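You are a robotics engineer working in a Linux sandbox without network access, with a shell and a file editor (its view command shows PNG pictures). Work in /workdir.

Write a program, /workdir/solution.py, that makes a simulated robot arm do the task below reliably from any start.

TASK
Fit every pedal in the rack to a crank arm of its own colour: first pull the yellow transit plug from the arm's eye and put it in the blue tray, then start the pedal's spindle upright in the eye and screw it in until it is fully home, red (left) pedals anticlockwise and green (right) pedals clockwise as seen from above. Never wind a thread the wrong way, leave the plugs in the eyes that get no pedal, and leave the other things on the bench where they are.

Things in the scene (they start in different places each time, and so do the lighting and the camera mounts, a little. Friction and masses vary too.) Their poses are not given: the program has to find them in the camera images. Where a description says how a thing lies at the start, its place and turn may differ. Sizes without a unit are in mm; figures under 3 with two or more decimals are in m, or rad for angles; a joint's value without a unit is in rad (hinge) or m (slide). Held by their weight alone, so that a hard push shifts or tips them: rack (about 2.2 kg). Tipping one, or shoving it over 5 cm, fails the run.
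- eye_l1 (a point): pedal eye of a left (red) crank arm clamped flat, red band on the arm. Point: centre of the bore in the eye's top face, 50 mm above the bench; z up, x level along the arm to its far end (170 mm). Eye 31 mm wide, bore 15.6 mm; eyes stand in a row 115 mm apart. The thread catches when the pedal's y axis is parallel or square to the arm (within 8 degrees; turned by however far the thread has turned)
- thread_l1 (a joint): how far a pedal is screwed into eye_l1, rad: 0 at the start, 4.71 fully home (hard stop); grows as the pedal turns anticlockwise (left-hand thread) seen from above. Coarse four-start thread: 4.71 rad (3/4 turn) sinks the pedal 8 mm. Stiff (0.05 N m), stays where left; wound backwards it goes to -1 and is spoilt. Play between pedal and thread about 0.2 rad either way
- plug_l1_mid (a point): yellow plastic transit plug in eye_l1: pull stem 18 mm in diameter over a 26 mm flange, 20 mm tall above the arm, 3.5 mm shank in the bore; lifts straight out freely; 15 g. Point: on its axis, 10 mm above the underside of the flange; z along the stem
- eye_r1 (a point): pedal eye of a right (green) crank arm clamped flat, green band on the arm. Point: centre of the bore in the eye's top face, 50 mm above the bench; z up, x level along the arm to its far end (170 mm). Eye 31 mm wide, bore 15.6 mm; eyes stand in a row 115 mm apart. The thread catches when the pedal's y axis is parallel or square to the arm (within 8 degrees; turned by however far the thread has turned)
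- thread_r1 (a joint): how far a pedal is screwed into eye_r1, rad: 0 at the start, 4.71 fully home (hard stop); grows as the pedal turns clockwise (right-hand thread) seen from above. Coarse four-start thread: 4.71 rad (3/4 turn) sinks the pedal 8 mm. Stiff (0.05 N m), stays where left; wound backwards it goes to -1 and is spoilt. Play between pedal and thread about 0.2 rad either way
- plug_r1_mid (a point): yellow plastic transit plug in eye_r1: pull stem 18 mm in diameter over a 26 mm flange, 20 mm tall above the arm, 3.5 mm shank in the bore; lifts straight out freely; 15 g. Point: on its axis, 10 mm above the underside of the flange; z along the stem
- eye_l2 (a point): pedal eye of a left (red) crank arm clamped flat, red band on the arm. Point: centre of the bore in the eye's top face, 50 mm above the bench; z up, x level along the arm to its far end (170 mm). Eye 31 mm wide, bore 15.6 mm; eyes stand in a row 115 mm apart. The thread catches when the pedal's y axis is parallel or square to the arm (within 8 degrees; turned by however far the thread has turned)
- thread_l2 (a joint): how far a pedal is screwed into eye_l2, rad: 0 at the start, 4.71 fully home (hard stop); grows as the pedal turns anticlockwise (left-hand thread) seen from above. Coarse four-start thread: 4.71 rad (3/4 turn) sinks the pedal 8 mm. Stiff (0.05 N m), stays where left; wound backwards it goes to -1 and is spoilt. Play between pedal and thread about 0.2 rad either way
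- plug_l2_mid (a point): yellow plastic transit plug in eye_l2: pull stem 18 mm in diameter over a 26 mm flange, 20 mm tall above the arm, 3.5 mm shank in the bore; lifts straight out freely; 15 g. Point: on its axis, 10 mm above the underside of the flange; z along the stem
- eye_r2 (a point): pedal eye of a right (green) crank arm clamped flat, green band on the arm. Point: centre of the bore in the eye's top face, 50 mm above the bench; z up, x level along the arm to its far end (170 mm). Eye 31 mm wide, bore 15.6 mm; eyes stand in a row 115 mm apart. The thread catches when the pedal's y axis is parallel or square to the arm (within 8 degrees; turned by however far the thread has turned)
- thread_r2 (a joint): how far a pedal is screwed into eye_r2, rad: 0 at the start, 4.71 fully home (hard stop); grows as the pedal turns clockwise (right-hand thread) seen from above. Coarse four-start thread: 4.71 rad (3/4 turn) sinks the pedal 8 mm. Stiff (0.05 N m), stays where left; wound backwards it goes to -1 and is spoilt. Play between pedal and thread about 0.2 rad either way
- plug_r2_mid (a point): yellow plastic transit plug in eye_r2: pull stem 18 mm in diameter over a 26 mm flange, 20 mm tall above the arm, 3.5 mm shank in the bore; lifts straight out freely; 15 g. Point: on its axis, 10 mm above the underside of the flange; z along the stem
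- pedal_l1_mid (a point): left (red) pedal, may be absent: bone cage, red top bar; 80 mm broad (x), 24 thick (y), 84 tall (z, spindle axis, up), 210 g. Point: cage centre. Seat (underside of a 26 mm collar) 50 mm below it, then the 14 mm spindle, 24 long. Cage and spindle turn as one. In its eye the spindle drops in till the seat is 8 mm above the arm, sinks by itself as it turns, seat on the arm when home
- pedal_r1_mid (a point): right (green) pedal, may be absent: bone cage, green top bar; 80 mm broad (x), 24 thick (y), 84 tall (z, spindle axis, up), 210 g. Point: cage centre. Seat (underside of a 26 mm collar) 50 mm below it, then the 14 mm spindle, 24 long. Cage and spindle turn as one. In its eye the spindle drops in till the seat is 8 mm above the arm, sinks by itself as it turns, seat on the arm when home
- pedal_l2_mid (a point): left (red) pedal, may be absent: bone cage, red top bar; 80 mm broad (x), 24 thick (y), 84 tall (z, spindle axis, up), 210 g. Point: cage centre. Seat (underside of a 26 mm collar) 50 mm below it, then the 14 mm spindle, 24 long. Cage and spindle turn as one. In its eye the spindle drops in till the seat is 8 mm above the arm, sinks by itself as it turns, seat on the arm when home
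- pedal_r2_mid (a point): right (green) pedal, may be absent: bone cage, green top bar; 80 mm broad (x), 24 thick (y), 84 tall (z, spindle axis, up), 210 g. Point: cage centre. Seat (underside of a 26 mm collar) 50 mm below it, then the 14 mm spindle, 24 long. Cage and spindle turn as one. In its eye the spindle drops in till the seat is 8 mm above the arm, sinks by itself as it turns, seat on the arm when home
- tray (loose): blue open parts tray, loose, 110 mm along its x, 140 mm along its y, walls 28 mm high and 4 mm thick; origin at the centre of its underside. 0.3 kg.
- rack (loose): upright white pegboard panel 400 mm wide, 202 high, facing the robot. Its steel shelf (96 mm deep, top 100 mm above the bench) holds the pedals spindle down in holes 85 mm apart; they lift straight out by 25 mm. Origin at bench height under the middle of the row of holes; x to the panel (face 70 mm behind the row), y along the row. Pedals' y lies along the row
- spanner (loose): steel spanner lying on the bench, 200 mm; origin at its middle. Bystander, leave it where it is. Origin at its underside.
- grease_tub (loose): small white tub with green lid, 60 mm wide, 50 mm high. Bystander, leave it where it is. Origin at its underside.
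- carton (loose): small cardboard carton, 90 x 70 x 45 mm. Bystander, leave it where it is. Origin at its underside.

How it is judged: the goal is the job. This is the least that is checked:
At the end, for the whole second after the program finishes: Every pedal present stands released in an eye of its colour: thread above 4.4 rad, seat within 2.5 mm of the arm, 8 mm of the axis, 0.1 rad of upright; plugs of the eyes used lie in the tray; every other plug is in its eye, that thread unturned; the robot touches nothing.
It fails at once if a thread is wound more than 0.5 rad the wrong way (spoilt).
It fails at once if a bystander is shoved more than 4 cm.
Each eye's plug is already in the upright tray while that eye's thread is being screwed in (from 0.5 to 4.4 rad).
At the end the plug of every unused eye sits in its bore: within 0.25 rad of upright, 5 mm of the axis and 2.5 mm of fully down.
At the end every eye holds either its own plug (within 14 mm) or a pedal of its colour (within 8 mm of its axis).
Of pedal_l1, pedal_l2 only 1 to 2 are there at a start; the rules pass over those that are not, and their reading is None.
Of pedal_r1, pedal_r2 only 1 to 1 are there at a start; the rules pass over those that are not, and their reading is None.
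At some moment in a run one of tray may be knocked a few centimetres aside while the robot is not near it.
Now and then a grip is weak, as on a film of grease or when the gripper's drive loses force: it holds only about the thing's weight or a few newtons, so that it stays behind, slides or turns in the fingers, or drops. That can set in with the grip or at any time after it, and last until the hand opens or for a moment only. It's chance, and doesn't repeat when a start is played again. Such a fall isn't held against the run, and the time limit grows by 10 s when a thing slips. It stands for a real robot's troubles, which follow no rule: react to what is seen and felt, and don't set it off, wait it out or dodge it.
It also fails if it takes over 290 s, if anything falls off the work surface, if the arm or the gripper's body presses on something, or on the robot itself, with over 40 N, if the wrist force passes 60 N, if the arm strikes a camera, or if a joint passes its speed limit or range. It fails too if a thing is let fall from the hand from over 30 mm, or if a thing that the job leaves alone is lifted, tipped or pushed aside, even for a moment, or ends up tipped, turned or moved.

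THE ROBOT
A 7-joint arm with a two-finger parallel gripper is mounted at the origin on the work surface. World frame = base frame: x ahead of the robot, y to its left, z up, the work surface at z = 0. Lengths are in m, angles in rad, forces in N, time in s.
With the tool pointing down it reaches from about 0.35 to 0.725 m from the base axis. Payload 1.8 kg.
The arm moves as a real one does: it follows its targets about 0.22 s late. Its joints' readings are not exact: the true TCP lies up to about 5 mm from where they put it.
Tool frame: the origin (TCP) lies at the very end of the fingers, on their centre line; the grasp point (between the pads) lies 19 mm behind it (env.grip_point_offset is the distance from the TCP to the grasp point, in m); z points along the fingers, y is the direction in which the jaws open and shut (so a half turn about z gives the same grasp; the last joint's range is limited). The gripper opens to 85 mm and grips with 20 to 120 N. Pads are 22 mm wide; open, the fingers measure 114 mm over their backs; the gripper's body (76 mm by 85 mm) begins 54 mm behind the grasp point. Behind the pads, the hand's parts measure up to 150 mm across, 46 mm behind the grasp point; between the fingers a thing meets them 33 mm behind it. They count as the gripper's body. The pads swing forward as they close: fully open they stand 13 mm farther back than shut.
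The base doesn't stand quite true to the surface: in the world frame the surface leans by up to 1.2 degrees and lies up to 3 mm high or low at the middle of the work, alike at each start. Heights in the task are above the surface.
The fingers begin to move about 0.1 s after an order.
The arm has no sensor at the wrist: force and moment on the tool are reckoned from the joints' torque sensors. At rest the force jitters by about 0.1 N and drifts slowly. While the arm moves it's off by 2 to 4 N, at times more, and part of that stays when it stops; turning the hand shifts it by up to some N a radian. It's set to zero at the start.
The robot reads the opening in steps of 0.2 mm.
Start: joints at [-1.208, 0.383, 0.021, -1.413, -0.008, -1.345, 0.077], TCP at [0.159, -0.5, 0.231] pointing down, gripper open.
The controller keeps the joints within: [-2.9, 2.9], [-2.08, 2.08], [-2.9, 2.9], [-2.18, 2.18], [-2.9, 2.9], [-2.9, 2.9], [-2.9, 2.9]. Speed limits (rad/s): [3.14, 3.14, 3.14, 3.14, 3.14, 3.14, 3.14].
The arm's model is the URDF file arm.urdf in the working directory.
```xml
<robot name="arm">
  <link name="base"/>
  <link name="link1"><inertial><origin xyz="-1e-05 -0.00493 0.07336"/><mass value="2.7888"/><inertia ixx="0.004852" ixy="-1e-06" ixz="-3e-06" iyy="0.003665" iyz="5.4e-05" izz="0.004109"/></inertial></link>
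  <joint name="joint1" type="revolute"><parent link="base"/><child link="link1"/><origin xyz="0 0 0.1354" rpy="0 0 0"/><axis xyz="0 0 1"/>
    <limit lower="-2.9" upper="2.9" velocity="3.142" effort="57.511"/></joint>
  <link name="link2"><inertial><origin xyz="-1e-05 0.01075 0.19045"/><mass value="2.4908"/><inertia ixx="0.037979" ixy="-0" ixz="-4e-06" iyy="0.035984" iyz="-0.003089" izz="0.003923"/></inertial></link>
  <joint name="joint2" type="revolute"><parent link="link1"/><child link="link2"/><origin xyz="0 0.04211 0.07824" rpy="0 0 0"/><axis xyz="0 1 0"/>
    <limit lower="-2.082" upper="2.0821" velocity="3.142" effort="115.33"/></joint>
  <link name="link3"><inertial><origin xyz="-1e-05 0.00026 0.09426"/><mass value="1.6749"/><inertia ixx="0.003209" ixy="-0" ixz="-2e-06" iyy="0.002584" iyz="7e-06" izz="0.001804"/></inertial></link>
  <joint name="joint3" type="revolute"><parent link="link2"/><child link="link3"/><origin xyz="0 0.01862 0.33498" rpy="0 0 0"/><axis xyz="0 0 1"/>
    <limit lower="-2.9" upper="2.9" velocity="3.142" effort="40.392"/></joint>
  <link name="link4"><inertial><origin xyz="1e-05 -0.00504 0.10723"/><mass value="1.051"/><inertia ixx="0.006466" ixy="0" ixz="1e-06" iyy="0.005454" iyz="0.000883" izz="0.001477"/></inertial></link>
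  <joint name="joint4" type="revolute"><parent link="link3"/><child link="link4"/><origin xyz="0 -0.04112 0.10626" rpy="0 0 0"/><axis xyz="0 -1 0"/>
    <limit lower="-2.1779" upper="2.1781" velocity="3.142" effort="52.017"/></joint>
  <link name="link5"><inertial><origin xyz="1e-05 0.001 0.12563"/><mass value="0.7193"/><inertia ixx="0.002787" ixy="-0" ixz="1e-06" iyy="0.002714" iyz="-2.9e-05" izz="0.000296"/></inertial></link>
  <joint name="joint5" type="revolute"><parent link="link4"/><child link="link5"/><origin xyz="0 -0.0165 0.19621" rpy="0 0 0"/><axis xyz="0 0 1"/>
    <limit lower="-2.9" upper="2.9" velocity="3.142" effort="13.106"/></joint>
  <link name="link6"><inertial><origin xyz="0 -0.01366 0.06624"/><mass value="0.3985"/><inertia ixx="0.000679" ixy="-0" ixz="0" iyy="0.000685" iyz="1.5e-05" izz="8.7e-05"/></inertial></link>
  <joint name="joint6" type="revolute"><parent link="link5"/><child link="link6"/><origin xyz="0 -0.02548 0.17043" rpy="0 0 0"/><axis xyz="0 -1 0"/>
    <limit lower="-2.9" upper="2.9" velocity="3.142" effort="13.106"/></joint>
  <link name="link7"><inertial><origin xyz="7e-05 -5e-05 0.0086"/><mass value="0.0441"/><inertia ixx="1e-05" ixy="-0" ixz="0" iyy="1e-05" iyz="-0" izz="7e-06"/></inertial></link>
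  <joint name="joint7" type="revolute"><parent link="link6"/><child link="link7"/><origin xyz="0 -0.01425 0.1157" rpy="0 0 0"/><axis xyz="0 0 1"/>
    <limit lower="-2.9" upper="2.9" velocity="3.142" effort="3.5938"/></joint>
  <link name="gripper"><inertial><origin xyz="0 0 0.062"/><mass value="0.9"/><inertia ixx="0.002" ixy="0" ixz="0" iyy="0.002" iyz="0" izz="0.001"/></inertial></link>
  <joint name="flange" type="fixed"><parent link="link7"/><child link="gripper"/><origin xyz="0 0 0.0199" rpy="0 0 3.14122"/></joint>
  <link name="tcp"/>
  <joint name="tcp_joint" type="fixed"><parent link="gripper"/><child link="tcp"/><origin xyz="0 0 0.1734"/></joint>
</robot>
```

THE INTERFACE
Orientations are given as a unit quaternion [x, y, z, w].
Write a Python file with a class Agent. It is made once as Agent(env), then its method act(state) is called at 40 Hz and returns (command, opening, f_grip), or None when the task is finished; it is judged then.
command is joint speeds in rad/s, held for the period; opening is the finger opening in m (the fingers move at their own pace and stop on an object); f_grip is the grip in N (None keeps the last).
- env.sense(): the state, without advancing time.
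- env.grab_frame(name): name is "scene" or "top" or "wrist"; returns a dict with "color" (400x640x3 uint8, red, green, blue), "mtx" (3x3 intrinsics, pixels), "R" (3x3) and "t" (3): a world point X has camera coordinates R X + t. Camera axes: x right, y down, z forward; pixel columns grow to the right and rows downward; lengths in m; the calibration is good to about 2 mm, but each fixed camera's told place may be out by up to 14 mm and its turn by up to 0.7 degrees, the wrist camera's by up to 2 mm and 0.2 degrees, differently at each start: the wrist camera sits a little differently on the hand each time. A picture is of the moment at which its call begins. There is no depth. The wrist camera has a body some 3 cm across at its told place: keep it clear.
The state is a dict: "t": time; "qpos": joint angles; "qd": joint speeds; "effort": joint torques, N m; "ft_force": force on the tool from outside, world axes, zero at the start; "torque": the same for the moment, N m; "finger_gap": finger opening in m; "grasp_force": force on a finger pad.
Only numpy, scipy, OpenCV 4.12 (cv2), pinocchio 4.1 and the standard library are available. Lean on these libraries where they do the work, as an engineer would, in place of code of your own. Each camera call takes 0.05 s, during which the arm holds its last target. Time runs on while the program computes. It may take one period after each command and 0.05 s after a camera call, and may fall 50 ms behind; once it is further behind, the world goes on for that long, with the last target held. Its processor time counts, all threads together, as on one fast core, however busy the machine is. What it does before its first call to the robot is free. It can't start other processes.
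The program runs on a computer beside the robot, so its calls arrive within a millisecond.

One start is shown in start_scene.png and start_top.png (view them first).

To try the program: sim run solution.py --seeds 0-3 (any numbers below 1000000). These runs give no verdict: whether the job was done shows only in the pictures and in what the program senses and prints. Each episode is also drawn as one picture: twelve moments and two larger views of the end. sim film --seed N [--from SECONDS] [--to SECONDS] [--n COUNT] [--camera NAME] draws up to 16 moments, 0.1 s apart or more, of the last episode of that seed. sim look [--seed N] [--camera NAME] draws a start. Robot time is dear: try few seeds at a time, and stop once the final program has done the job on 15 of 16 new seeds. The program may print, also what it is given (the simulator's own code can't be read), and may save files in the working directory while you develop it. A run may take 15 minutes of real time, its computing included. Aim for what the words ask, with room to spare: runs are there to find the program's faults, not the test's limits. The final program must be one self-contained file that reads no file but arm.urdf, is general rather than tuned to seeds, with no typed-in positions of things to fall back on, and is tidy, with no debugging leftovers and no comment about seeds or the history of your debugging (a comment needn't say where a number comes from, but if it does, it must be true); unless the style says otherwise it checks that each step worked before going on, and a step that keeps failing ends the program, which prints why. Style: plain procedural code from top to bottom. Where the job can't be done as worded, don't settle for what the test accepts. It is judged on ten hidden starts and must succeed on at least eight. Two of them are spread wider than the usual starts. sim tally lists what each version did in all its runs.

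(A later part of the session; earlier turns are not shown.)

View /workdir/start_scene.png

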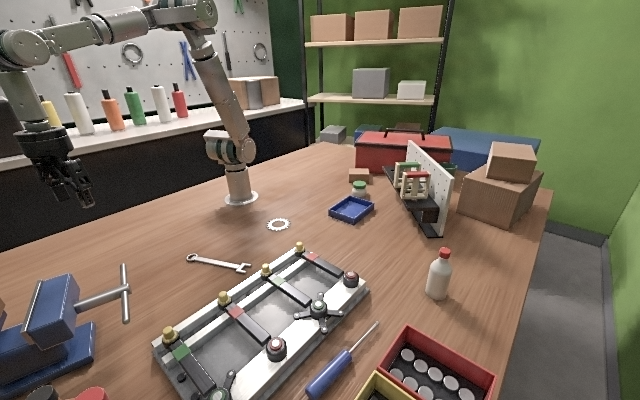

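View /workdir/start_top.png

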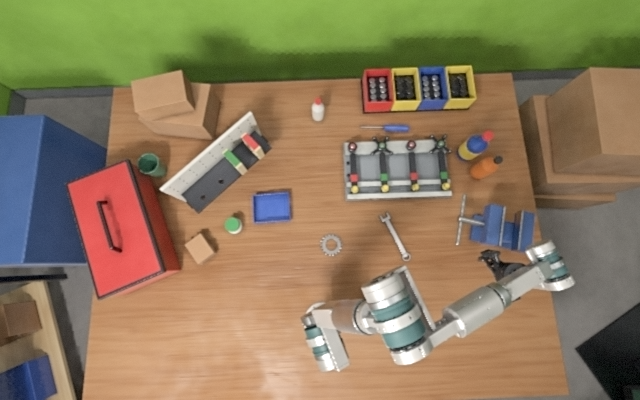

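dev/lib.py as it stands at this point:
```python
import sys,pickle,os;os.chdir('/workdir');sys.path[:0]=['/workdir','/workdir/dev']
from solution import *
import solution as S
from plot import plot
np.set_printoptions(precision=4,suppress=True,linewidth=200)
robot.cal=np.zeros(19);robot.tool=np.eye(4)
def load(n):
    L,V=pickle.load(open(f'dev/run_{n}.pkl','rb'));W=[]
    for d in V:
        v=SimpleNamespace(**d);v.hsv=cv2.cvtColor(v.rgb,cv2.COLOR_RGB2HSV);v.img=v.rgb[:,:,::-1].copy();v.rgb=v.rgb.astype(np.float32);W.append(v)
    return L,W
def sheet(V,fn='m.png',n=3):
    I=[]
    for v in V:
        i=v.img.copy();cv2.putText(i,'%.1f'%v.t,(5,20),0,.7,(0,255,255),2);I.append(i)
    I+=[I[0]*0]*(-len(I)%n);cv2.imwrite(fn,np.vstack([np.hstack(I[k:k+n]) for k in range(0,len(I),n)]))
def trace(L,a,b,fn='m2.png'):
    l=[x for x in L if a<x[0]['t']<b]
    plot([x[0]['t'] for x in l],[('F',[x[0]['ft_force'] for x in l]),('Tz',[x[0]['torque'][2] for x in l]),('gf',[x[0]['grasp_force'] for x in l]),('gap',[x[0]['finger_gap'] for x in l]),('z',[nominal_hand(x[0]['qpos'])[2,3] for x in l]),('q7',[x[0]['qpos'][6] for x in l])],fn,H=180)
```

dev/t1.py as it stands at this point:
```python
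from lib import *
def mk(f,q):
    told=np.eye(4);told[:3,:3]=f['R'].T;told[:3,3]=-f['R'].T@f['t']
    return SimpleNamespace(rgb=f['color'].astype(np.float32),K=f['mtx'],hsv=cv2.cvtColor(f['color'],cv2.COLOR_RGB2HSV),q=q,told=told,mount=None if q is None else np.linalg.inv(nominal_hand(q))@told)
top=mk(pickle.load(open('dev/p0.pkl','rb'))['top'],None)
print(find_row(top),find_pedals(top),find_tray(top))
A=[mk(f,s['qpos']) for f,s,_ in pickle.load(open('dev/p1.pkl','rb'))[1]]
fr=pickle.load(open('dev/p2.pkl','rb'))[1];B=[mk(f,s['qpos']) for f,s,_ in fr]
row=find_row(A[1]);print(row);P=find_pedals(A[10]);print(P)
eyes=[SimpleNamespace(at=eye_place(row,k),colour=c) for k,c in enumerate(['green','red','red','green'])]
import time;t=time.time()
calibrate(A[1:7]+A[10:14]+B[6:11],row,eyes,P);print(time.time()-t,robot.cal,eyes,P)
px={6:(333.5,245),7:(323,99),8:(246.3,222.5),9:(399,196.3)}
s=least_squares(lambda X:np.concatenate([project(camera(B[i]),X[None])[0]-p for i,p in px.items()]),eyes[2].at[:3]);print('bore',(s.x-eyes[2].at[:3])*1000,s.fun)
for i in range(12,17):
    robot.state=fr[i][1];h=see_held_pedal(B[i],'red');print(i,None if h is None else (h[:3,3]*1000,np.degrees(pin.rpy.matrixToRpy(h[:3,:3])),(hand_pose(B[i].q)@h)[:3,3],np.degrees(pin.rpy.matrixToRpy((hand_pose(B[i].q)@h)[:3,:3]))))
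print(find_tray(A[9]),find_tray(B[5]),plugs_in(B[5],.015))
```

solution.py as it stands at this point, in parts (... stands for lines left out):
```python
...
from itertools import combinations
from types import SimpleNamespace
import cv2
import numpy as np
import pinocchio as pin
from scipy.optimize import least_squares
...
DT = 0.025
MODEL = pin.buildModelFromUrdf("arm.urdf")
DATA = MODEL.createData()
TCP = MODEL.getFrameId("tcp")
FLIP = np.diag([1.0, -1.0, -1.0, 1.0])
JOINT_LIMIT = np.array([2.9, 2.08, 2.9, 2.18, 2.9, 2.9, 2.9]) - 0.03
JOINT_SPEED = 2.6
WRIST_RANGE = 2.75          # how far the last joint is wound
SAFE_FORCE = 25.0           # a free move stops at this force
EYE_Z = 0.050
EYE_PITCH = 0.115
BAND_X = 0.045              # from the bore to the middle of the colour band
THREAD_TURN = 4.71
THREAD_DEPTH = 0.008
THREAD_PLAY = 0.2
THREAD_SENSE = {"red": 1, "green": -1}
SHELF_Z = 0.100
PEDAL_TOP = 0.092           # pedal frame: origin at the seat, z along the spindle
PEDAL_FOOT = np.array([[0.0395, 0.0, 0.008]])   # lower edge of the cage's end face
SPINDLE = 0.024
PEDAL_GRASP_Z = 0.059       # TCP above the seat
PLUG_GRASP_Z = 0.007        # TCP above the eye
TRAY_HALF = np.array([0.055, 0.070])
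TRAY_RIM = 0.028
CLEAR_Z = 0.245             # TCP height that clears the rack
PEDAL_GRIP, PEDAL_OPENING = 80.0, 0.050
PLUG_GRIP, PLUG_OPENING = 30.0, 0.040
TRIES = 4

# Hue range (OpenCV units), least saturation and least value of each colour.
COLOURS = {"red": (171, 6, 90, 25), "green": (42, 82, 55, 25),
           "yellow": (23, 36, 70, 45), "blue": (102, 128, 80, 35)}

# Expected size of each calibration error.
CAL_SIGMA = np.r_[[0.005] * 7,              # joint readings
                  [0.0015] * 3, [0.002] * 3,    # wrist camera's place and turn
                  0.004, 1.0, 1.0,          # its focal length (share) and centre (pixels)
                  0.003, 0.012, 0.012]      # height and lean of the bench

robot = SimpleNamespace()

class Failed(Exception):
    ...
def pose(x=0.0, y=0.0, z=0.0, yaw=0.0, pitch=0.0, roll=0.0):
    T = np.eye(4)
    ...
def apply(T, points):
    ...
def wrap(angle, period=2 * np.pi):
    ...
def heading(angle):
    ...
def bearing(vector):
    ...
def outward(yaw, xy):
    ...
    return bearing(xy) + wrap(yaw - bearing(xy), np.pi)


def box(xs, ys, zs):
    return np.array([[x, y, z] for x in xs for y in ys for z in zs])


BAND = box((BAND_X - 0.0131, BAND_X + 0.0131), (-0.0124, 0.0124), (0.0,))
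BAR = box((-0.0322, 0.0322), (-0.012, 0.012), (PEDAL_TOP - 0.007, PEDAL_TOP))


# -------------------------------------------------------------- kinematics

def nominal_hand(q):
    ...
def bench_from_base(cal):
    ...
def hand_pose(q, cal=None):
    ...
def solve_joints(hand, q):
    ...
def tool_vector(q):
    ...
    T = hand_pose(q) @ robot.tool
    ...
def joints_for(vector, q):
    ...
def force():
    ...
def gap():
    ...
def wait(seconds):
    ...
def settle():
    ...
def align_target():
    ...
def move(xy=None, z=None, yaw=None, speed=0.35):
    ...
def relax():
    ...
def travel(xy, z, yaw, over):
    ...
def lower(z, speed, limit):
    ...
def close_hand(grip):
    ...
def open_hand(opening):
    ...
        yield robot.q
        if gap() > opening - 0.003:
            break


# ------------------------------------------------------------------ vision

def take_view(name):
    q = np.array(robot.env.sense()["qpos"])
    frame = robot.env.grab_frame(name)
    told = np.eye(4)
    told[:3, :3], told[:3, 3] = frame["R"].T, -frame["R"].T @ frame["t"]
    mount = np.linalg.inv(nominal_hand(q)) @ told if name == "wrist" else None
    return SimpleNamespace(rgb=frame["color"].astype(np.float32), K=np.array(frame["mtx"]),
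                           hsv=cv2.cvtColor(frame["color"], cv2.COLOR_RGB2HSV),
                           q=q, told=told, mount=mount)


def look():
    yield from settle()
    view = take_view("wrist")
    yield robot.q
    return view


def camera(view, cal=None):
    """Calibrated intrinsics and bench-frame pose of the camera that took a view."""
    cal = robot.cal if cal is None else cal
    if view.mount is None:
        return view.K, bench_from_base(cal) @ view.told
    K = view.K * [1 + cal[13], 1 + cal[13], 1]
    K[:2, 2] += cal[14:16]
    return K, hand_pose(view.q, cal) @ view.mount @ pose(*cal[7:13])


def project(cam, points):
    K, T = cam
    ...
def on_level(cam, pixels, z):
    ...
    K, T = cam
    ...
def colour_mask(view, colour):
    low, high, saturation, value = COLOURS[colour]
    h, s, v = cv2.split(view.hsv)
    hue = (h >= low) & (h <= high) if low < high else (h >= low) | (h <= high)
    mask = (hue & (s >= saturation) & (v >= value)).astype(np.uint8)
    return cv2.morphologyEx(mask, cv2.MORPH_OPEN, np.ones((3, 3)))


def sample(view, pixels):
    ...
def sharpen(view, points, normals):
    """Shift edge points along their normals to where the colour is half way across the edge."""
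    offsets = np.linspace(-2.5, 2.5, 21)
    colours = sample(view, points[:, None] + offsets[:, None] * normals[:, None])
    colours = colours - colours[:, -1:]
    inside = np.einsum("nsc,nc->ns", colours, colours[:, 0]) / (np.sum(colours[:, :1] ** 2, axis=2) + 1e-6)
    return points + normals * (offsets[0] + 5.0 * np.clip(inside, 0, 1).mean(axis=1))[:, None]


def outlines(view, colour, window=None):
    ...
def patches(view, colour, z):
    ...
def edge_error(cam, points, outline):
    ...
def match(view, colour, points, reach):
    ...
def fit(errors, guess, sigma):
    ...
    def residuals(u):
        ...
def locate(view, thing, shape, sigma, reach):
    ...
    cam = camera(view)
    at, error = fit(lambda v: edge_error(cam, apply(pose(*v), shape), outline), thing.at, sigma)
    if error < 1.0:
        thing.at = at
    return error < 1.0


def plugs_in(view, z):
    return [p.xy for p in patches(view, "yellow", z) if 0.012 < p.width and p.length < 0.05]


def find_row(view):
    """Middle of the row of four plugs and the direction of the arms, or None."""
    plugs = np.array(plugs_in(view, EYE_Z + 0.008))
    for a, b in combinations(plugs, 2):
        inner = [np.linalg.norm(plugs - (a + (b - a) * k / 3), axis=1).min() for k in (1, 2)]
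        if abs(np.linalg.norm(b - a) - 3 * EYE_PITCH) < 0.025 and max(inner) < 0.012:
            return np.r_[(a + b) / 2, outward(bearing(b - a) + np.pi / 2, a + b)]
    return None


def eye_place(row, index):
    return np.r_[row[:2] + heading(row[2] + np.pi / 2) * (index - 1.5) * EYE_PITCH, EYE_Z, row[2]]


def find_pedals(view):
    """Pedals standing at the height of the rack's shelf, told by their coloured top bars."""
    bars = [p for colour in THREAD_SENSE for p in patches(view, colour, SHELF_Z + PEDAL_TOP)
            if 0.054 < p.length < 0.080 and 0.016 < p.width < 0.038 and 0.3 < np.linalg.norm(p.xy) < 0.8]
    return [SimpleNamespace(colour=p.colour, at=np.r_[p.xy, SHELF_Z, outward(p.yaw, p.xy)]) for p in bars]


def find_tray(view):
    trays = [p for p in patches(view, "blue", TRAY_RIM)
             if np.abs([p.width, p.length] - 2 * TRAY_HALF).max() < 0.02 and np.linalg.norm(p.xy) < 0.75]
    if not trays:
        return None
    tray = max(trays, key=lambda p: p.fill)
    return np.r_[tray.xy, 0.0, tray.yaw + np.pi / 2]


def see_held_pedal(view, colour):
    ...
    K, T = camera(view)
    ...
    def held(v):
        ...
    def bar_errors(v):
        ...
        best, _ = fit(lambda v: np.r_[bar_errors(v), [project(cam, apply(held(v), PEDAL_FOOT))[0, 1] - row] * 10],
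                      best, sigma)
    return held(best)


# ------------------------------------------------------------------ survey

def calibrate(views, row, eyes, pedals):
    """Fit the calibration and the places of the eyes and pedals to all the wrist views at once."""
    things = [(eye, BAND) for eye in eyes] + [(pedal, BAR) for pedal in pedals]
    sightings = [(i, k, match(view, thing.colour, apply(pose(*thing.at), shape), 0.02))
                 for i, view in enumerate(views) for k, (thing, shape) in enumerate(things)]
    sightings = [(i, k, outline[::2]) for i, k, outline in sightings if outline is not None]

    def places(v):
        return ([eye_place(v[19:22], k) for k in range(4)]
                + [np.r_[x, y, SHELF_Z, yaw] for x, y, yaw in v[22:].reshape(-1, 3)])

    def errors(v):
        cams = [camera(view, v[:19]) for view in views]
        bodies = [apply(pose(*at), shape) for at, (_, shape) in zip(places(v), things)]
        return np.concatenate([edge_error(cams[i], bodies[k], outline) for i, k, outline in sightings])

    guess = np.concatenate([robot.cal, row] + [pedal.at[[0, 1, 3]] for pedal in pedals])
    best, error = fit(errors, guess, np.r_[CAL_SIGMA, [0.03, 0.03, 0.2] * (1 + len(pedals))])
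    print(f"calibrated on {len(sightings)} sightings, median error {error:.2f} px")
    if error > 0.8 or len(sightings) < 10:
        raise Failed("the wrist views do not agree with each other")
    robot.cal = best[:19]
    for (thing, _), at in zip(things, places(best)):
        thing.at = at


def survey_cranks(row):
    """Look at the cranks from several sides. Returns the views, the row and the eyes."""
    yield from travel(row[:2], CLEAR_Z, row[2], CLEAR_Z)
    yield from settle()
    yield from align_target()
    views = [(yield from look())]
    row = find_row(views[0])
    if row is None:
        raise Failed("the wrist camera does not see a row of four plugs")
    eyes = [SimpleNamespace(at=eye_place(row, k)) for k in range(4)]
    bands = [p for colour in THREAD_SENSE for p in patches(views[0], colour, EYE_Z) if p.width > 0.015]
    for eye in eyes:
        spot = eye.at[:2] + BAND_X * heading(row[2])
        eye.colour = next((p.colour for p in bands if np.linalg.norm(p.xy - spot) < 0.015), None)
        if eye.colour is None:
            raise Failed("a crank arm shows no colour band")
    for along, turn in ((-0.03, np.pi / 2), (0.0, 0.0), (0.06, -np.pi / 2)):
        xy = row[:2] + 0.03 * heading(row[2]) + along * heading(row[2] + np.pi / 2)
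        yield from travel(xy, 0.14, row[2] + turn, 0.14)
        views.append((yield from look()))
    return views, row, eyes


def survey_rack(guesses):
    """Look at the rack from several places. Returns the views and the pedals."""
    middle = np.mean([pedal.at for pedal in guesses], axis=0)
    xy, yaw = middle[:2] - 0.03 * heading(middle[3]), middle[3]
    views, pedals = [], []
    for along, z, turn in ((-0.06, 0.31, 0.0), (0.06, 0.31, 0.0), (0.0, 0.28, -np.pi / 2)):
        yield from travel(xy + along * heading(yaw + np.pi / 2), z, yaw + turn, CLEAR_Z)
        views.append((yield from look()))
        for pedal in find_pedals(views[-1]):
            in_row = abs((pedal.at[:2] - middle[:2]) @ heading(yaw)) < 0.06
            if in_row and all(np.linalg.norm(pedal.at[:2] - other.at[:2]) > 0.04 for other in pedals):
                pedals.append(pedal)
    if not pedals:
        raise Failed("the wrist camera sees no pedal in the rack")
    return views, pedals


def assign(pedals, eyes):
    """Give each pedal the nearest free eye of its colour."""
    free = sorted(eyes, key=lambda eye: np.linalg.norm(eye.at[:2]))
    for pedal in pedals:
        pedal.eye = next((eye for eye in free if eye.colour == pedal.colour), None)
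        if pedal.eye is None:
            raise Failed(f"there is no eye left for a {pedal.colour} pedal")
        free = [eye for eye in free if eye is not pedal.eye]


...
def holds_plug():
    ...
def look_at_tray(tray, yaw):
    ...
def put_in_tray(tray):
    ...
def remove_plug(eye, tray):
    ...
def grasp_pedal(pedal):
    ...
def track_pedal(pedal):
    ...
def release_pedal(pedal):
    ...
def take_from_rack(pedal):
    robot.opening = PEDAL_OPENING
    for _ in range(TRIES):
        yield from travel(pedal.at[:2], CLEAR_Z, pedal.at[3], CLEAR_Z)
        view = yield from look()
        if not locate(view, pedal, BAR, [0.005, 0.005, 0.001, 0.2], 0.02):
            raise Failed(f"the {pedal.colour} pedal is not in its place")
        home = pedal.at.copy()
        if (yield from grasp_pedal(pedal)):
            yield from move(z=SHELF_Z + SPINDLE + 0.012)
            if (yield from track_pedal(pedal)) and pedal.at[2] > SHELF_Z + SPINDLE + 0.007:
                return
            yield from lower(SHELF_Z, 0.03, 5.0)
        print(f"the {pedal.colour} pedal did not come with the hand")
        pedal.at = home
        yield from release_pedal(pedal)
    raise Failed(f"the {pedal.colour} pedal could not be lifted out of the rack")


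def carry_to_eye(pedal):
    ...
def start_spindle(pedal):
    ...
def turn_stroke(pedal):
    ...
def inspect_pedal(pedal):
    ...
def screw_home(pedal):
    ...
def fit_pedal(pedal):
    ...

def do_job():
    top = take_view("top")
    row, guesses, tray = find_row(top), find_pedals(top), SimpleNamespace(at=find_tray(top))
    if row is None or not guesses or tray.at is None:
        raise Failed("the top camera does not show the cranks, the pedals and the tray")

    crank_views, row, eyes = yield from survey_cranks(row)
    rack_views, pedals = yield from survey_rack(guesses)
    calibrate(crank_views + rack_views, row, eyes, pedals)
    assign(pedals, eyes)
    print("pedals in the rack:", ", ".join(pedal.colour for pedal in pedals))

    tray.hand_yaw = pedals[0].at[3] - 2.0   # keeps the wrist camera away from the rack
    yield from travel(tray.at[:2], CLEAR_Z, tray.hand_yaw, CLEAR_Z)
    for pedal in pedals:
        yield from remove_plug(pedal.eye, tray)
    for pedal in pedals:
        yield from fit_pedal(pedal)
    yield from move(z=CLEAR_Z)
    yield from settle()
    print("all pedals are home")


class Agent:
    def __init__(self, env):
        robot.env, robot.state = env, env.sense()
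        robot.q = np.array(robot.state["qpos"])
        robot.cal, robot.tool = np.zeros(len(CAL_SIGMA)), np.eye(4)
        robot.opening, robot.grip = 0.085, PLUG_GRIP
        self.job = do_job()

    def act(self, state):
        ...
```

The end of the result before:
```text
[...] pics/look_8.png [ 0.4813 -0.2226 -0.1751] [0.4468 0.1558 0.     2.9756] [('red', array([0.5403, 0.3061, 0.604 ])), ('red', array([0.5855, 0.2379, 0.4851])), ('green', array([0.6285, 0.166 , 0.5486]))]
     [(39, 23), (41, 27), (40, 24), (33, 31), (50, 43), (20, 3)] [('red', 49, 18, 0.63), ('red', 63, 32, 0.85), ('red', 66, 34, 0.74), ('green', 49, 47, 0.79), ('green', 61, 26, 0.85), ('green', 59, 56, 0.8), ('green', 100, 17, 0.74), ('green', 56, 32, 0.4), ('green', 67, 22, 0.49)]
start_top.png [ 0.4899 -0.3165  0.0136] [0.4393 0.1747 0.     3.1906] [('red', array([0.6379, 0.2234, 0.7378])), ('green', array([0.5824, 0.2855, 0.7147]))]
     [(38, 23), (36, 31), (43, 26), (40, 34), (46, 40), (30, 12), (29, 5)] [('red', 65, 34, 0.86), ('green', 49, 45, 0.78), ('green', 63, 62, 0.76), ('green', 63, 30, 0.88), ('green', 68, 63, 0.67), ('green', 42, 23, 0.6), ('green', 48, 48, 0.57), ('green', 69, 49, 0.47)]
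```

```bash
cd /workdir; cat > dev/t4.py <<'E'
from lib import *
O=[]
for n in [f'pics/look_{i}.png' for i in range(1,9)]:
    im=cv2.imread(n)[100:240,150:470];hsv=cv2.cvtColor(im,cv2.COLOR_BGR2HSV);h,s,v=cv2.split(hsv)
    m=im*0
    m[(h>=21)&(h<=36)&(s>70)&(v>45)]=(0,90,90);m[(h>=24)&(h<=36)&(s>90)&(v>45)]=(0,180,180);m[(h>=26)&(h<=36)&(s>100)&(v>45)]=(255,255,255)
    m[colour_mask(SimpleNamespace(hsv=hsv),'red')>0]=(0,0,255);m[colour_mask(SimpleNamespace(hsv=hsv),'green')>0]=(0,255,0)
    O.append(cv2.resize(np.hstack([im,m]),None,fx=1.5,fy=1.5,interpolation=0))
cv2.imwrite('m.png',cv2.resize(np.vstack([np.hstack(O[k:k+2]) for k in range(0,8,2)]),None,fx=1,fy=1))
E
python3 dev/t4.py
```

View /workdir/m.png

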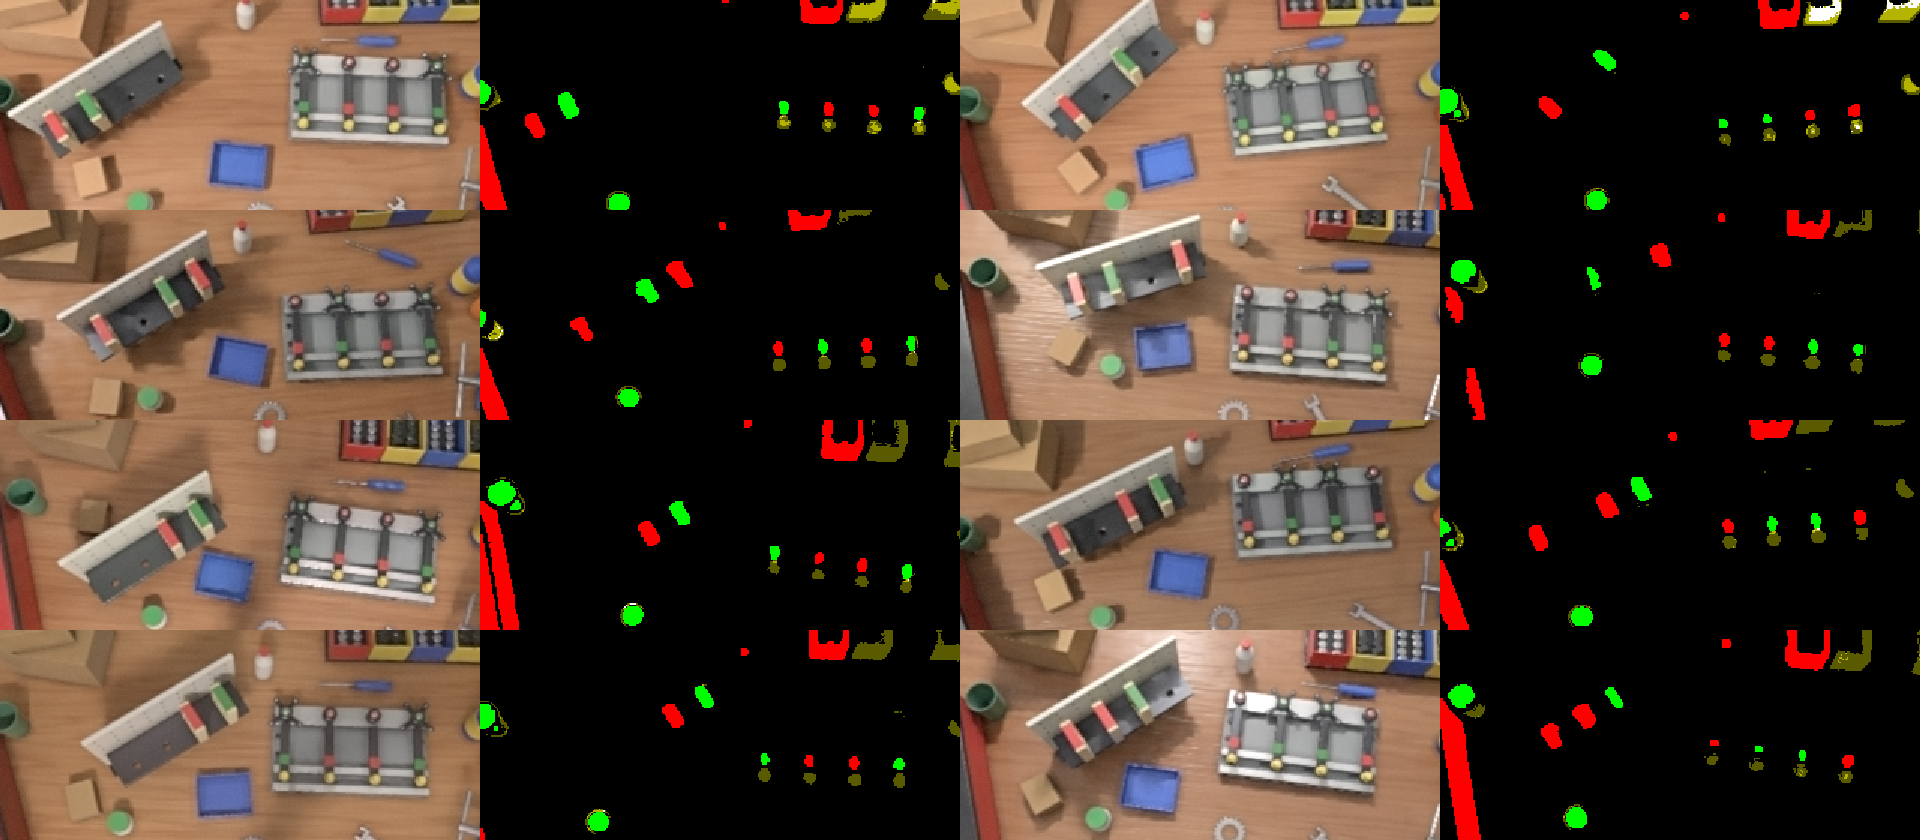

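```bash
cd /workdir; cat > dev/ed.py <<'E'
s=open('/workdir/solution.py').read()
def rep(a,b):
    global s
    assert s.count(a)==1,(s.count(a),a)
    s=s.replace(a,b)
def between(a,b,new):
    global s
    i=s.index(a);j=s.index(b,i);s=s[:i]+new+s[j:]
def save(): open('/workdir/solution.py','w').write(s)
E
python3 - <<'E'
exec(open('/workdir/dev/ed.py').read())
between('BAND = box','\n\n# ----','''# Coloured parts, in the frame of an eye or of a pedal.
BAND = box((BAND_X - 0.013, BAND_X + 0.013), (-0.0124, 0.0124), (0.0,))
HUB_RING = np.array([np.r_[[0.170, 0] + 0.011 * heading(k * np.pi / 10), z]
                     for k in range(20) for z in (0.0075, 0.012)])
BAR = box((-0.032, 0.032), (-0.0117, 0.0117), (PEDAL_TOP,))
''')
between('COLOURS = ','\n# Expected','''COLOURS = {"red": (168, 4, 60, 25), "green": (45, 88, 50, 25),
           "yellow": (23, 38, 80, 45), "blue": (102, 128, 80, 35)}
''')
between('def take_view','def look():','''def white_balance(name, image):
    """Take the colour cast of the light out of an image, by the greys in that camera's first image."""
    if name not in robot.gains:
        _, saturation, value = cv2.split(cv2.cvtColor(image, cv2.COLOR_RGB2HSV))
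        grey = image[(saturation < 55) & (value > 80) & (value < 240)].mean(axis=0)
        robot.gains[name] = (grey.min() / grey).astype(np.float32)
    return image * robot.gains[name]


def take_view(name):
    q = np.array(robot.env.sense()["qpos"])
    frame = robot.env.grab_frame(name)
    told = np.eye(4)
    told[:3, :3], told[:3, 3] = frame["R"].T, -frame["R"].T @ frame["t"]
    mount = np.linalg.inv(nominal_hand(q)) @ told if name == "wrist" else None
    rgb = white_balance(name, frame["color"])
    return SimpleNamespace(rgb=rgb, hsv=cv2.cvtColor(rgb.astype(np.uint8), cv2.COLOR_RGB2HSV),
                           K=np.array(frame["mtx"]), q=q, told=told, mount=mount)


''')
rep('''        robot.opening, robot.grip = 0.085, PLUG_GRIP
''','''        robot.opening, robot.grip = 0.085, PLUG_GRIP
        robot.gains = {}
''')
between('def plugs_in','def eye_place','''def plugs_in(view, z):
    return [p.xy for p in patches(view, "yellow", z) if 0.012 < p.width and p.length < 0.055]


def bands_in(view):
    return [p for colour in THREAD_SENSE for p in patches(view, colour, EYE_Z)
            if 0.015 < p.width and p.length < 0.055]


def find_row(view):
    """Middle of the row of eyes and the direction of the arms, from four plugs or four bands; or None."""
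    for marks, offset in ((plugs_in(view, EYE_Z + 0.008), 0.0), ([p.xy for p in bands_in(view)], BAND_X)):
        rows = []
        for a, b in combinations(marks, 2):
            inner = [np.linalg.norm(marks - (a + (b - a) * k / 3), axis=1).min() for k in (1, 2)]
            if abs(np.linalg.norm(b - a) - 3 * EYE_PITCH) < 0.025 and max(inner) < 0.012:
                yaw = outward(bearing(b - a) + np.pi / 2, a + b)
                rows.append(np.r_[(a + b) / 2 - offset * heading(yaw), yaw])
        if rows:
            return min(rows, key=lambda row: np.linalg.norm(row[:2]))
    return None


''')
between('def find_pedals','def find_tray','''def find_pedals(view, slack):
    """Pedals standing at the height of the rack's shelf, told by their coloured top bars."""
    bars = [p for colour in THREAD_SENSE for p in patches(view, colour, SHELF_Z + PEDAL_TOP)
            if abs(p.length - 0.066) < slack and abs(p.width - 0.028) < slack and p.fill > 0.6
            and p.length > 1.45 * p.width and 0.3 < np.linalg.norm(p.xy) < 0.78]
    return [SimpleNamespace(colour=p.colour, at=np.r_[p.xy, SHELF_Z, outward(p.yaw, p.xy)]) for p in bars]


''')
between('def calibrate','def survey_cranks','''def calibrate(views, row, eyes):
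    """Fit the calibration and the place of the row of eyes to all the wrist views at once."""
    sightings = [(i, k, shape, match(view, eye.colour, apply(pose(*eye.at), shape), 0.015))
                 for i, view in enumerate(views) for k, eye in enumerate(eyes) for shape in (BAND, HUB_RING)]
    sightings = [sighting for sighting in sightings if sighting[3] is not None]
    if len(sightings) < 8:
        raise Failed("the wrist camera sees too little of the cranks")

    def errors(v):
        cams = [camera(view, v[:-3]) for view in views]
        places = [pose(*eye_place(v[-3:], k)) for k in range(len(eyes))]
        return np.concatenate([edge_error(cams[i], apply(places[k], shape), outline[::3])
                               for i, k, shape, outline in sightings])

    best, error = fit(errors, np.r_[robot.cal, row], np.r_[CAL_SIGMA, 0.03, 0.03, 0.2])
    print(f"calibrated on {len(sightings)} sightings, median error {error:.2f} px")
    if error > 0.8:
        raise Failed("the wrist views do not agree with each other")
    robot.cal = best[:-3]
    for k, eye in enumerate(eyes):
        eye.at = eye_place(best[-3:], k)


''')
rep('several sides. Returns the views, the row and the eyes.','several sides and calibrate on them. Returns the eyes.')
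rep('''    bands = [p for colour in THREAD_SENSE for p in patches(views[0], colour, EYE_Z) if p.width > 0.015]
''','''    bands = bands_in(views[0])
''')
rep('''    return views, row, eyes
''','''    calibrate(views, row, eyes)
    return eyes
''')
rep("see a row of four plugs","see the row of four eyes")
rep("0.03 * heading(row[2]) + along","0.04 * heading(row[2]) + along")
between('def survey_rack','def assign','''def survey_rack(guesses):
    """Look along the rack from several places. Returns the pedals in it."""
    middle = np.median([pedal.at for pedal in guesses], axis=0)
    yaw, pedals = middle[3], []
    for along in (-0.09, 0.0, 0.09):
        xy = middle[:2] - 0.03 * heading(yaw) + along * heading(yaw + np.pi / 2)
        yield from travel(xy * min(1, 0.63 / np.linalg.norm(xy)), 0.31, yaw, CLEAR_Z)
        for pedal in find_pedals((yield from look()), 0.009):
            if all(np.linalg.norm(pedal.at[:2] - other.at[:2]) > 0.04 for other in pedals):
                pedals.append(pedal)
    if not pedals:
        raise Failed("the wrist camera sees no pedal in the rack")
    return pedals


''')
between('    crank_views, row','    assign(','''    eyes = yield from survey_cranks(row)
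    pedals = yield from survey_rack(guesses)
''')
rep("find_pedals(top)","find_pedals(top, 0.016)")
rep("[0.005, 0.005, 0.001, 0.2]","[0.005, 0.005, 0.002, 0.2]")
save()
E
cat > dev/t1.py <<'E'
from lib import *
robot.gains={}
def mk(f,q):
    robot.env=SimpleNamespace(sense=lambda:{'qpos':q},grab_frame=lambda n:f);return take_view('top' if q is None else 'wrist')
f=pickle.load(open('dev/p0.pkl','rb'))['top']
for n in [f'pics/look_{i}.png' for i in range(1,9)]+['start_top.png']:
    f['color']=cv2.imread(n)[:,:,::-1].copy();robot.gains={};v=mk(f,None)
    print(n,robot.gains['top'],find_row(v),find_tray(v),[(p.colour,p.at[[0,1,3]]) for p in find_pedals(v,.016)],len(plugs_in(v,.058)),len(bands_in(v)))
A=[mk(f,s['qpos']) for f,s,_ in pickle.load(open('dev/p1.pkl','rb'))[1][1:]]
fr=pickle.load(open('dev/p2.pkl','rb'))[1];B=[mk(f,s['qpos']) for f,s,_ in fr]
row=find_row(A[0]);print(row,robot.gains)
eyes=[SimpleNamespace(at=eye_place(row,k),colour=c) for k,c in enumerate(['green','red','red','green'])]
calibrate(A[0:2]+B[8:10],row,eyes);print(robot.cal,eyes[2])
P=find_pedals(A[9],.009);print(P)
for i in (10,11): print(locate(B[i],P[0],BAR,[0.005, 0.005, 0.002, 0.2],.02),P[0])
for i in range(12,17):
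    robot.state=fr[i][1];h=see_held_pedal(B[i],'red');print(i,None if h is None else (h[:3,3]*1000,np.degrees(pin.rpy.matrixToRpy(h[:3,:3])),(hand_pose(B[i].q)@h)[:3,3],np.degrees(pin.rpy.matrixToRpy((hand_pose(B[i].q)@h)[:3,:3]))))
print(find_tray(A[8]),find_tray(B[5]),plugs_in(B[5],.015))
E
python3 dev/t1.py
```

```text
pics/look_1.png [0.8889 0.9385 1.    ] [ 0.5092 -0.3052 -0.073 ] [0.4245 0.0311 0.     3.0003] [('red', array([0.4941, 0.4324, 0.4921])), ('green', array([0.5442, 0.361 , 0.6079]))] 0 7
pics/look_2.png [0.9147 0.9304 1.    ] [ 0.4906 -0.2542  0.076 ] [0.4325 0.118  0.     3.3426] [('red', array([0.5344, 0.3145, 0.6062])), ('green', array([0.644 , 0.194 , 0.6787]))] 0 7
pics/look_3.png [0.9115 0.9479 1.    ] [ 0.4385 -0.2881 -0.0043] [0.4622 0.0303 0.     2.925 ] [('red', array([0.5108, 0.3291, 0.5946])), ('red', array([0.63  , 0.1137, 0.3891])), ('green', array([0.5948, 0.1841, 0.4436]))] 5 7
pics/look_4.png [0.9289 0.9496 1.    ] [ 0.4453 -0.2501 -0.1052] [0.5032 0.1219 0.     3.2087] [('red', array([0.6025, 0.3011, 0.2527])), ('red', array([0.6774, 0.0623, 0.2748])), ('green', array([0.6276, 0.2208, 0.3262]))] 0 18
pics/look_5.png [0.896  0.9228 1.    ] [ 0.4253 -0.268  -0.1788] [0.448  0.0666 0.     2.8794] [('red', array([0.52  , 0.1833, 0.5745])), ('green', array([0.559 , 0.1152, 0.4871]))] 8 9
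pics/look_6.png [0.9206 0.9445 1.    ] [ 0.5303 -0.2707  0.0317] [0.4575 0.0815 0.     2.9646] [('red', array([0.5117, 0.3342, 0.4614])), ('red', array([0.5822, 0.1847, 0.4858])), ('green', array([0.6202, 0.1121, 0.412 ]))] 3 21
pics/look_7.png [0.901  0.9382 1.    ] [ 0.4537 -0.2545 -0.0752] [0.4273 0.0689 0.     3.1783] [('red', array([0.5819, 0.1306, 0.4907])), ('green', array([0.6242, 0.0568, 0.7054]))] 4 20
pics/look_8.png [0.9296 0.9685 1.    ] [ 0.4769 -0.2238 -0.1797] [0.4482 0.1555 0.     2.9925] [('red', array([0.539 , 0.3062, 0.6264])), ('red', array([0.5834, 0.2338, 0.6003])), ('green', array([0.6287, 0.1651, 0.4962]))] 2 11
start_top.png [0.9413 0.9592 1.    ] [ 0.4928 -0.3163  0.0036] [0.4394 0.1743 0.     3.1878] [('red', array([0.6372, 0.2223, 0.6679])), ('green', array([0.5825, 0.2854, 0.7144]))] 7 8
[ 0.5055 -0.3057 -0.0644] {'top': array([0.9413, 0.9592, 1.    ], dtype=float32), 'wrist': array([0.9684, 0.9846, 1.    ], dtype=float32)}
calibrated on 17 sightings, median error 0.41 px
[-0.     -0.0024  0.001   0.0019  0.0002  0.0043  0.0012 -0.0011 -0.0006 -0.0004  0.0005  0.0005  0.0003 -0.0017  0.0619  0.2808  0.0006 -0.0117  0.0079] namespace(at=array([ 0.5127, -0.2488,  0.05  , -0.0575]), colour='red')
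[namespace(colour='red', at=array([0.4813, 0.4373, 0.1   , 0.5864])), namespace(colour='green', at=array([0.5284, 0.367 , 0.1   , 0.5854]))]
True namespace(colour='red', at=array([0.4821, 0.4385, 0.1027, 0.5687]))
True namespace(colour='red', at=array([0.483 , 0.4387, 0.1051, 0.5923]))
12 (array([  1.5017,  -0.182 , -58.4506]), array([0.    , 1.7676, 0.9488]), array([0.4827, 0.4383, 0.1058]), array([ 0.209 ,  0.4457, 33.3655]))
13 (array([  0.7347,  -0.1097, -58.9548]), array([0.    , 2.0842, 0.9026]), array([0.4817, 0.4371, 0.1471]), array([ 0.1948,  0.7885, 33.271 ]))
14 (array([  0.5163,  -0.0475, -62.3601]), array([0.    , 2.2785, 0.116 ]), array([ 0.5127, -0.2484,  0.0774]), array([ 0.3906,  1.1142, -3.3921]))
15 (array([  0.5044,  -0.0087, -62.0375]), array([-0.    ,  2.3574,  0.2281]), array([ 0.5136, -0.2487,  0.0613]), array([ 0.2495,  1.0841, -3.2065]))
16 None
[0.4194 0.0359 0.     3.0326] [0.4189 0.0352 0.     3.0384] [array([0.4265, 0.0306]), array([ 0.5235, -0.1629])]
```

```bash
cd /workdir; python3 - <<'E'
exec(open('/workdir/dev/ed.py').read())
rep("BAR = box((-0.032, 0.032), (-0.0117, 0.0117)","BAR = box((-0.033, 0.033), (-0.012, 0.012)")
rep('"red": (168, 4, 60, 25), "green": (45, 88, 50, 25)','"red": (168, 4, 85, 25), "green": (45, 88, 65, 25)')
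rep('(23, 38, 80, 45), "blue": (102, 128, 80, 35)','(23, 38, 95, 45), "blue": (102, 128, 90, 35)')
rep('''    h, s, v = cv2.split(view.hsv)
''','''    if view.mount is None:
        saturation *= 0.7   # from afar, small things blur into their surroundings
    h, s, v = cv2.split(view.hsv)
''')
save()
E
cat > dev/t5.py <<'E'
exec(open('dev/t1.py').read().split("row=find_row(A[0])")[0])
orig=S.sharpen
def grad(view,points,normals):
    o=np.arange(-3,3.01,.25);c=sample(view,points[:,None]+o[:,None]*normals[:,None])
    g=np.sum((c[:,4:]-c[:,:-4])**2,axis=2)**P_;
    return points+normals*((g@o[2:-2])/(g.sum(1)+1e-9))[:,None]
def cross(view,points,normals):
    o=np.linspace(-2.5,2.5,21);c=sample(view,points[:,None]+o[:,None]*normals[:,None]);c=c-c[:,-1:]
    a=np.einsum("nsc,nc->ns",c,c[:,0])/(np.sum(c[:,:1]**2,axis=2)+1e-6)
    return points+normals*(o[0]+5*np.clip((a-.5)*3+.5,0,1).mean(1))[:,None]
for name,fn,P_ in(('orig',orig,0),('twice',lambda v,p,n:orig(v,orig(v,p,n),n),0),('cross',cross,0),('grad1',grad,1),('grad2',grad,2)):
    S.sharpen=fn;robot.cal=np.zeros(19);print('==',name)
    row=find_row(A[0]);eyes=[SimpleNamespace(at=eye_place(row,k),colour=c) for k,c in enumerate(['green','red','red','green'])]
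    calibrate(A[0:2]+B[8:10],row,eyes);print(robot.cal,eyes[2].at)
    P=find_pedals(A[9],.009)
    for i in (10,11): print(locate(B[i],P[0],BAR,[0.005, 0.005, 0.002, 0.2],.02),P[0].at)
    for i in range(12,17):
        robot.state=fr[i][1];h=see_held_pedal(B[i],'red');print(i,None if h is None else (h[:3,3]*1000,np.degrees(pin.rpy.matrixToRpy(h[:3,:3])),(hand_pose(B[i].q)@h)[:3,3],np.degrees(pin.rpy.matrixToRpy((hand_pose(B[i].q)@h)[:3,:3]))))
E
python3 dev/t5.py | cut -c1-260
```

```text
pics/look_1.png [0.8889 0.9385 1.    ] [ 0.5083 -0.3057 -0.0713] [0.4247 0.0306 0.     3.0132] [('red', array([0.4941, 0.4324, 0.4921])), ('green', array([0.5421, 0.3585, 0.5734]))] 3 6
pics/look_2.png [0.9147 0.9304 1.    ] [ 0.4927 -0.255   0.0732] [0.432  0.1173 0.     3.3487] [('red', array([0.5344, 0.3145, 0.6062])), ('green', array([0.6428, 0.1951, 0.6875]))] 4 7
pics/look_3.png [0.9115 0.9479 1.    ] [ 0.4403 -0.2908 -0.    ] [0.4617 0.0302 0.     2.9213] [('red', array([0.5108, 0.3291, 0.5946])), ('red', array([0.63  , 0.1137, 0.3891])), ('green', array([0.5927, 0.1863, 0.351 ]))] 6 7
pics/look_4.png [0.9289 0.9496 1.    ] [ 0.4456 -0.2499 -0.1036] [0.5023 0.1222 0.     3.2248] [('red', array([0.6025, 0.3011, 0.2527])), ('red', array([0.6774, 0.0623, 0.2748])), ('green', array([0.6271, 0.2207, 0.3382]))] 1 17
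pics/look_5.png [0.896  0.9228 1.    ] [ 0.4277 -0.2671 -0.1909] [0.4473 0.0672 0.     2.9045] [('red', array([0.52  , 0.1833, 0.5745])), ('green', array([0.5619, 0.1165, 0.5363]))] 9 9
pics/look_6.png [0.9206 0.9445 1.    ] [ 0.5337 -0.2719  0.0323] [0.4566 0.0815 0.     2.9728] [('red', array([0.5117, 0.3342, 0.4614])), ('red', array([0.5822, 0.1847, 0.4858])), ('green', array([0.6207, 0.1129, 0.3972]))] 6 20
pics/look_7.png [0.901  0.9382 1.    ] [ 0.4564 -0.255  -0.0615] [0.4281 0.0687 0.     3.1691] [('red', array([0.5819, 0.1306, 0.4907])), ('green', array([0.6216, 0.0606, 0.5237]))] 6 21
pics/look_8.png [0.9296 0.9685 1.    ] [ 0.4758 -0.2209 -0.1537] [0.4468 0.155  0.     2.9712] [('red', array([0.539 , 0.3062, 0.6264])), ('red', array([0.5834, 0.2338, 0.6003])), ('green', array([0.6288, 0.1655, 0.5513]))] 6 10
start_top.png [0.9413 0.9592 1.    ] [ 0.4982 -0.3165  0.0189] [0.4393 0.1739 0.     3.197 ] [('red', array([0.6372, 0.2223, 0.6679])), ('green', array([0.5827, 0.2854, 0.7209]))] 9 7
== orig
calibrated on 15 sightings, median error 0.27 px
[-0.     -0.0021  0.0002  0.0007 -0.0001  0.0044  0.0022 -0.0011 -0.0003 -0.0004  0.0005 -0.      0.0011 -0.0011 -0.0516  0.397   0.0012 -0.0043  0.0062] [ 0.5123 -0.2489  0.05   -0.0592]
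True [0.4828 0.4375 0.1013 0.5885]
True [0.4827 0.4372 0.1015 0.5904]
12 (array([  1.1815,  -0.2247, -60.9059]), array([-0.    ,  0.771 ,  0.8469]), array([0.4833, 0.4375, 0.1028]), array([ 0.2984, -0.0679, 33.1702]))
13 (array([  0.4742,  -0.2227, -61.3327]), array([0.    , 1.0707, 0.9625]), array([0.4827, 0.4364, 0.1441]), array([ 0.2812,  0.2573, 33.2354]))
14 (array([  0.2238,  -0.0062, -64.7849]), array([0.    , 1.2952, 0.216 ]), array([ 0.5122, -0.2484,  0.0754]), array([ 0.2532,  0.6442, -3.3887]))
15 (array([  0.2707,  -0.0448, -64.4843]), array([-0.    ,  1.3415,  0.1589]), array([ 0.513 , -0.2488,  0.0592]), array([ 0.1157,  0.5823, -3.3686]))
16 (array([  1.2075,  -0.3019, -64.1149]), array([0.    , 0.8781, 0.5032]), array([ 0.5125, -0.2471,  0.0571]), array([-0.7457,  0.8479, 99.1834]))
== twice
calibrated on 15 sightings, median error 0.20 px
[-0.     -0.0023  0.0001  0.0005 -0.0003  0.0045  0.0023 -0.0011 -0.0004 -0.0005  0.0005 -0.0001  0.001  -0.0012 -0.0667  0.2493  0.0012 -0.0069  0.007 ] [ 0.512  -0.249   0.05   -0.0595]
True [0.4819 0.4372 0.0999 0.5866]
True [0.482  0.4367 0.1008 0.5898]
12 (array([  1.0316,  -0.3068, -61.0228]), array([-0.    ,  0.8578,  0.8905]), array([0.483 , 0.4372, 0.103 ]), array([ 0.2372, -0.1374, 33.2026]))
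13 (array([  0.3999,  -0.2777, -61.3575]), array([0.    , 1.1401, 0.8931]), array([0.4823, 0.4361, 0.1444]), array([ 0.2217,  0.1709, 33.1533]))
14 (array([  0.3922,   0.0674, -64.569 ]), array([0.    , 1.2902, 0.1193]), array([ 0.512 , -0.2485,  0.0755]), array([ 0.2901,  0.494 , -3.4959]))
15 (array([  0.3581,   0.0078, -64.3676]), array([-0.    ,  1.3578,  0.0704]), array([ 0.5128, -0.249 ,  0.0592]), array([ 0.1527,  0.4533, -3.4671]))
16 (array([  1.1804,  -0.2451, -64.1354]), array([0.    , 0.9227, 0.4172]), array([ 0.5122, -0.2473,  0.0569]), array([-0.8956,  0.8881, 99.0842]))
== cross
calibrated on 15 sightings, median error 0.23 px
[-0.     -0.0022 -0.0005  0.0005 -0.0004  0.0043  0.0027 -0.0011 -0.0003 -0.0004  0.0005 -0.0003  0.0013 -0.0008 -0.0744  0.3406  0.0012 -0.0067  0.0063] [ 0.5118 -0.2492  0.05   -0.0605]
True [0.4824 0.437  0.1009 0.585 ]
True [0.4824 0.4367 0.1014 0.589 ]
12 (array([  1.2154,  -0.2923, -61.0606]), array([0.    , 0.7186, 0.9577]), array([0.4833, 0.437 , 0.1026]), array([ 0.1828, -0.2352, 33.2245]))
13 (array([  0.572 ,  -0.2345, -61.444 ]), array([-0.    ,  0.9951,  0.9556]), array([0.4826, 0.436 , 0.144 ]), array([ 0.1678,  0.0675, 33.1694]))
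14 (array([  0.3366,   0.0209, -64.791 ]), array([-0.    ,  1.237 ,  0.2154]), array([ 0.5117, -0.2488,  0.0754]), array([ 0.2372,  0.4726, -3.4481]))
15 (array([  0.3106,  -0.0495, -64.5909]), array([-0.    ,  1.3006,  0.1553]), array([ 0.5125, -0.2492,  0.0591]), array([ 0.0994,  0.4281, -3.4301]))
16 (array([  1.1296,  -0.3125, -64.2463]), array([-0.    ,  0.9033,  0.464 ]), array([ 0.512 , -0.2476,  0.0569]), array([-0.8527,  0.9132, 99.0847]))
== grad1
calibrated on 15 sightings, median error 0.23 px
[-0.     -0.002  -0.0006 -0.0006 -0.0004  0.0038  0.0027 -0.0011 -0.0004 -0.0006  0.0006 -0.0001  0.0013 -0.0006 -0.0385  0.2296  0.0018 -0.0003  0.0057] [ 0.5113 -0.2489  0.05   -0.0606]
True [0.4832 0.4366 0.1008 0.5907]
True [0.483  0.4363 0.1004 0.5872]
12 (array([  1.1591,  -0.1103, -61.1466]), array([0.    , 0.7121, 0.5389]), array([0.4834, 0.4366, 0.1025]), array([ 0.3351,  0.1867, 32.8043]))
13 (array([  0.5337,  -0.1696, -61.4146]), array([0.    , 1.009 , 0.6686]), array([0.483 , 0.4356, 0.1439]), array([ 0.3185,  0.5091, 32.8819]))
14 (array([  0.1603,   0.0294, -64.8324]), array([ 0.    ,  1.3107, -0.0175]), array([ 0.5113, -0.2485,  0.0755]), array([ 0.2149,  1.0109, -3.6826]))
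15 (array([  0.2309,   0.0411, -64.6139]), array([ 0.    ,  1.3223, -0.1978]), array([ 0.5121, -0.2488,  0.0593]), array([ 0.0784,  0.9141, -3.785 ]))
16 (array([  1.0466,  -0.3604, -64.1871]), array([-0.    ,  0.956 ,  0.4119]), array([ 0.5117, -0.2473,  0.0571]), array([-0.3947,  0.8879, 99.0378]))
== grad2
calibrated on 15 sightings, median error 0.23 px
[-0.     -0.002  -0.0006 -0.001  -0.0003  0.0037  0.0027 -0.0012 -0.0004 -0.0006  0.0006 -0.      0.0014 -0.0005 -0.0531  0.1672  0.0018 -0.0001  0.0054] [ 0.5111 -0.2488  0.05   -0.0607]
True [0.4831 0.4366 0.1006 0.5892]
True [0.4829 0.4362 0.1002 0.5873]
12 (array([  1.0749,  -0.0878, -61.2027]), array([-0.    ,  0.7463,  0.5543]), array([0.4831, 0.4365, 0.1022]), array([ 0.3216,  0.2618, 32.8134]))
13 (array([  0.4705,  -0.0845, -61.5735]), array([0.    , 1.0047, 0.5263]), array([0.4828, 0.4355, 0.1435]), array([ 0.3064,  0.5465, 32.7335]))
14 (array([  0.3017,   0.1444, -64.6173]), array([ 0.    ,  1.2874, -0.004 ]), array([ 0.5112, -0.2482,  0.0757]), array([ 0.2073,  1.0155, -3.6767]))
15 (array([  0.2473,   0.0284, -64.6263]), array([ 0.    ,  1.3142, -0.0548]), array([ 0.5119, -0.2487,  0.0592]), array([ 0.0698,  0.9338, -3.6497]))
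16 (array([  1.1607,  -0.3951, -64.0497]), array([-0.    ,  0.9376,  0.5132]), array([ 0.5115, -0.2471,  0.0573]), array([-0.3659,  0.8715, 99.1319]))
```

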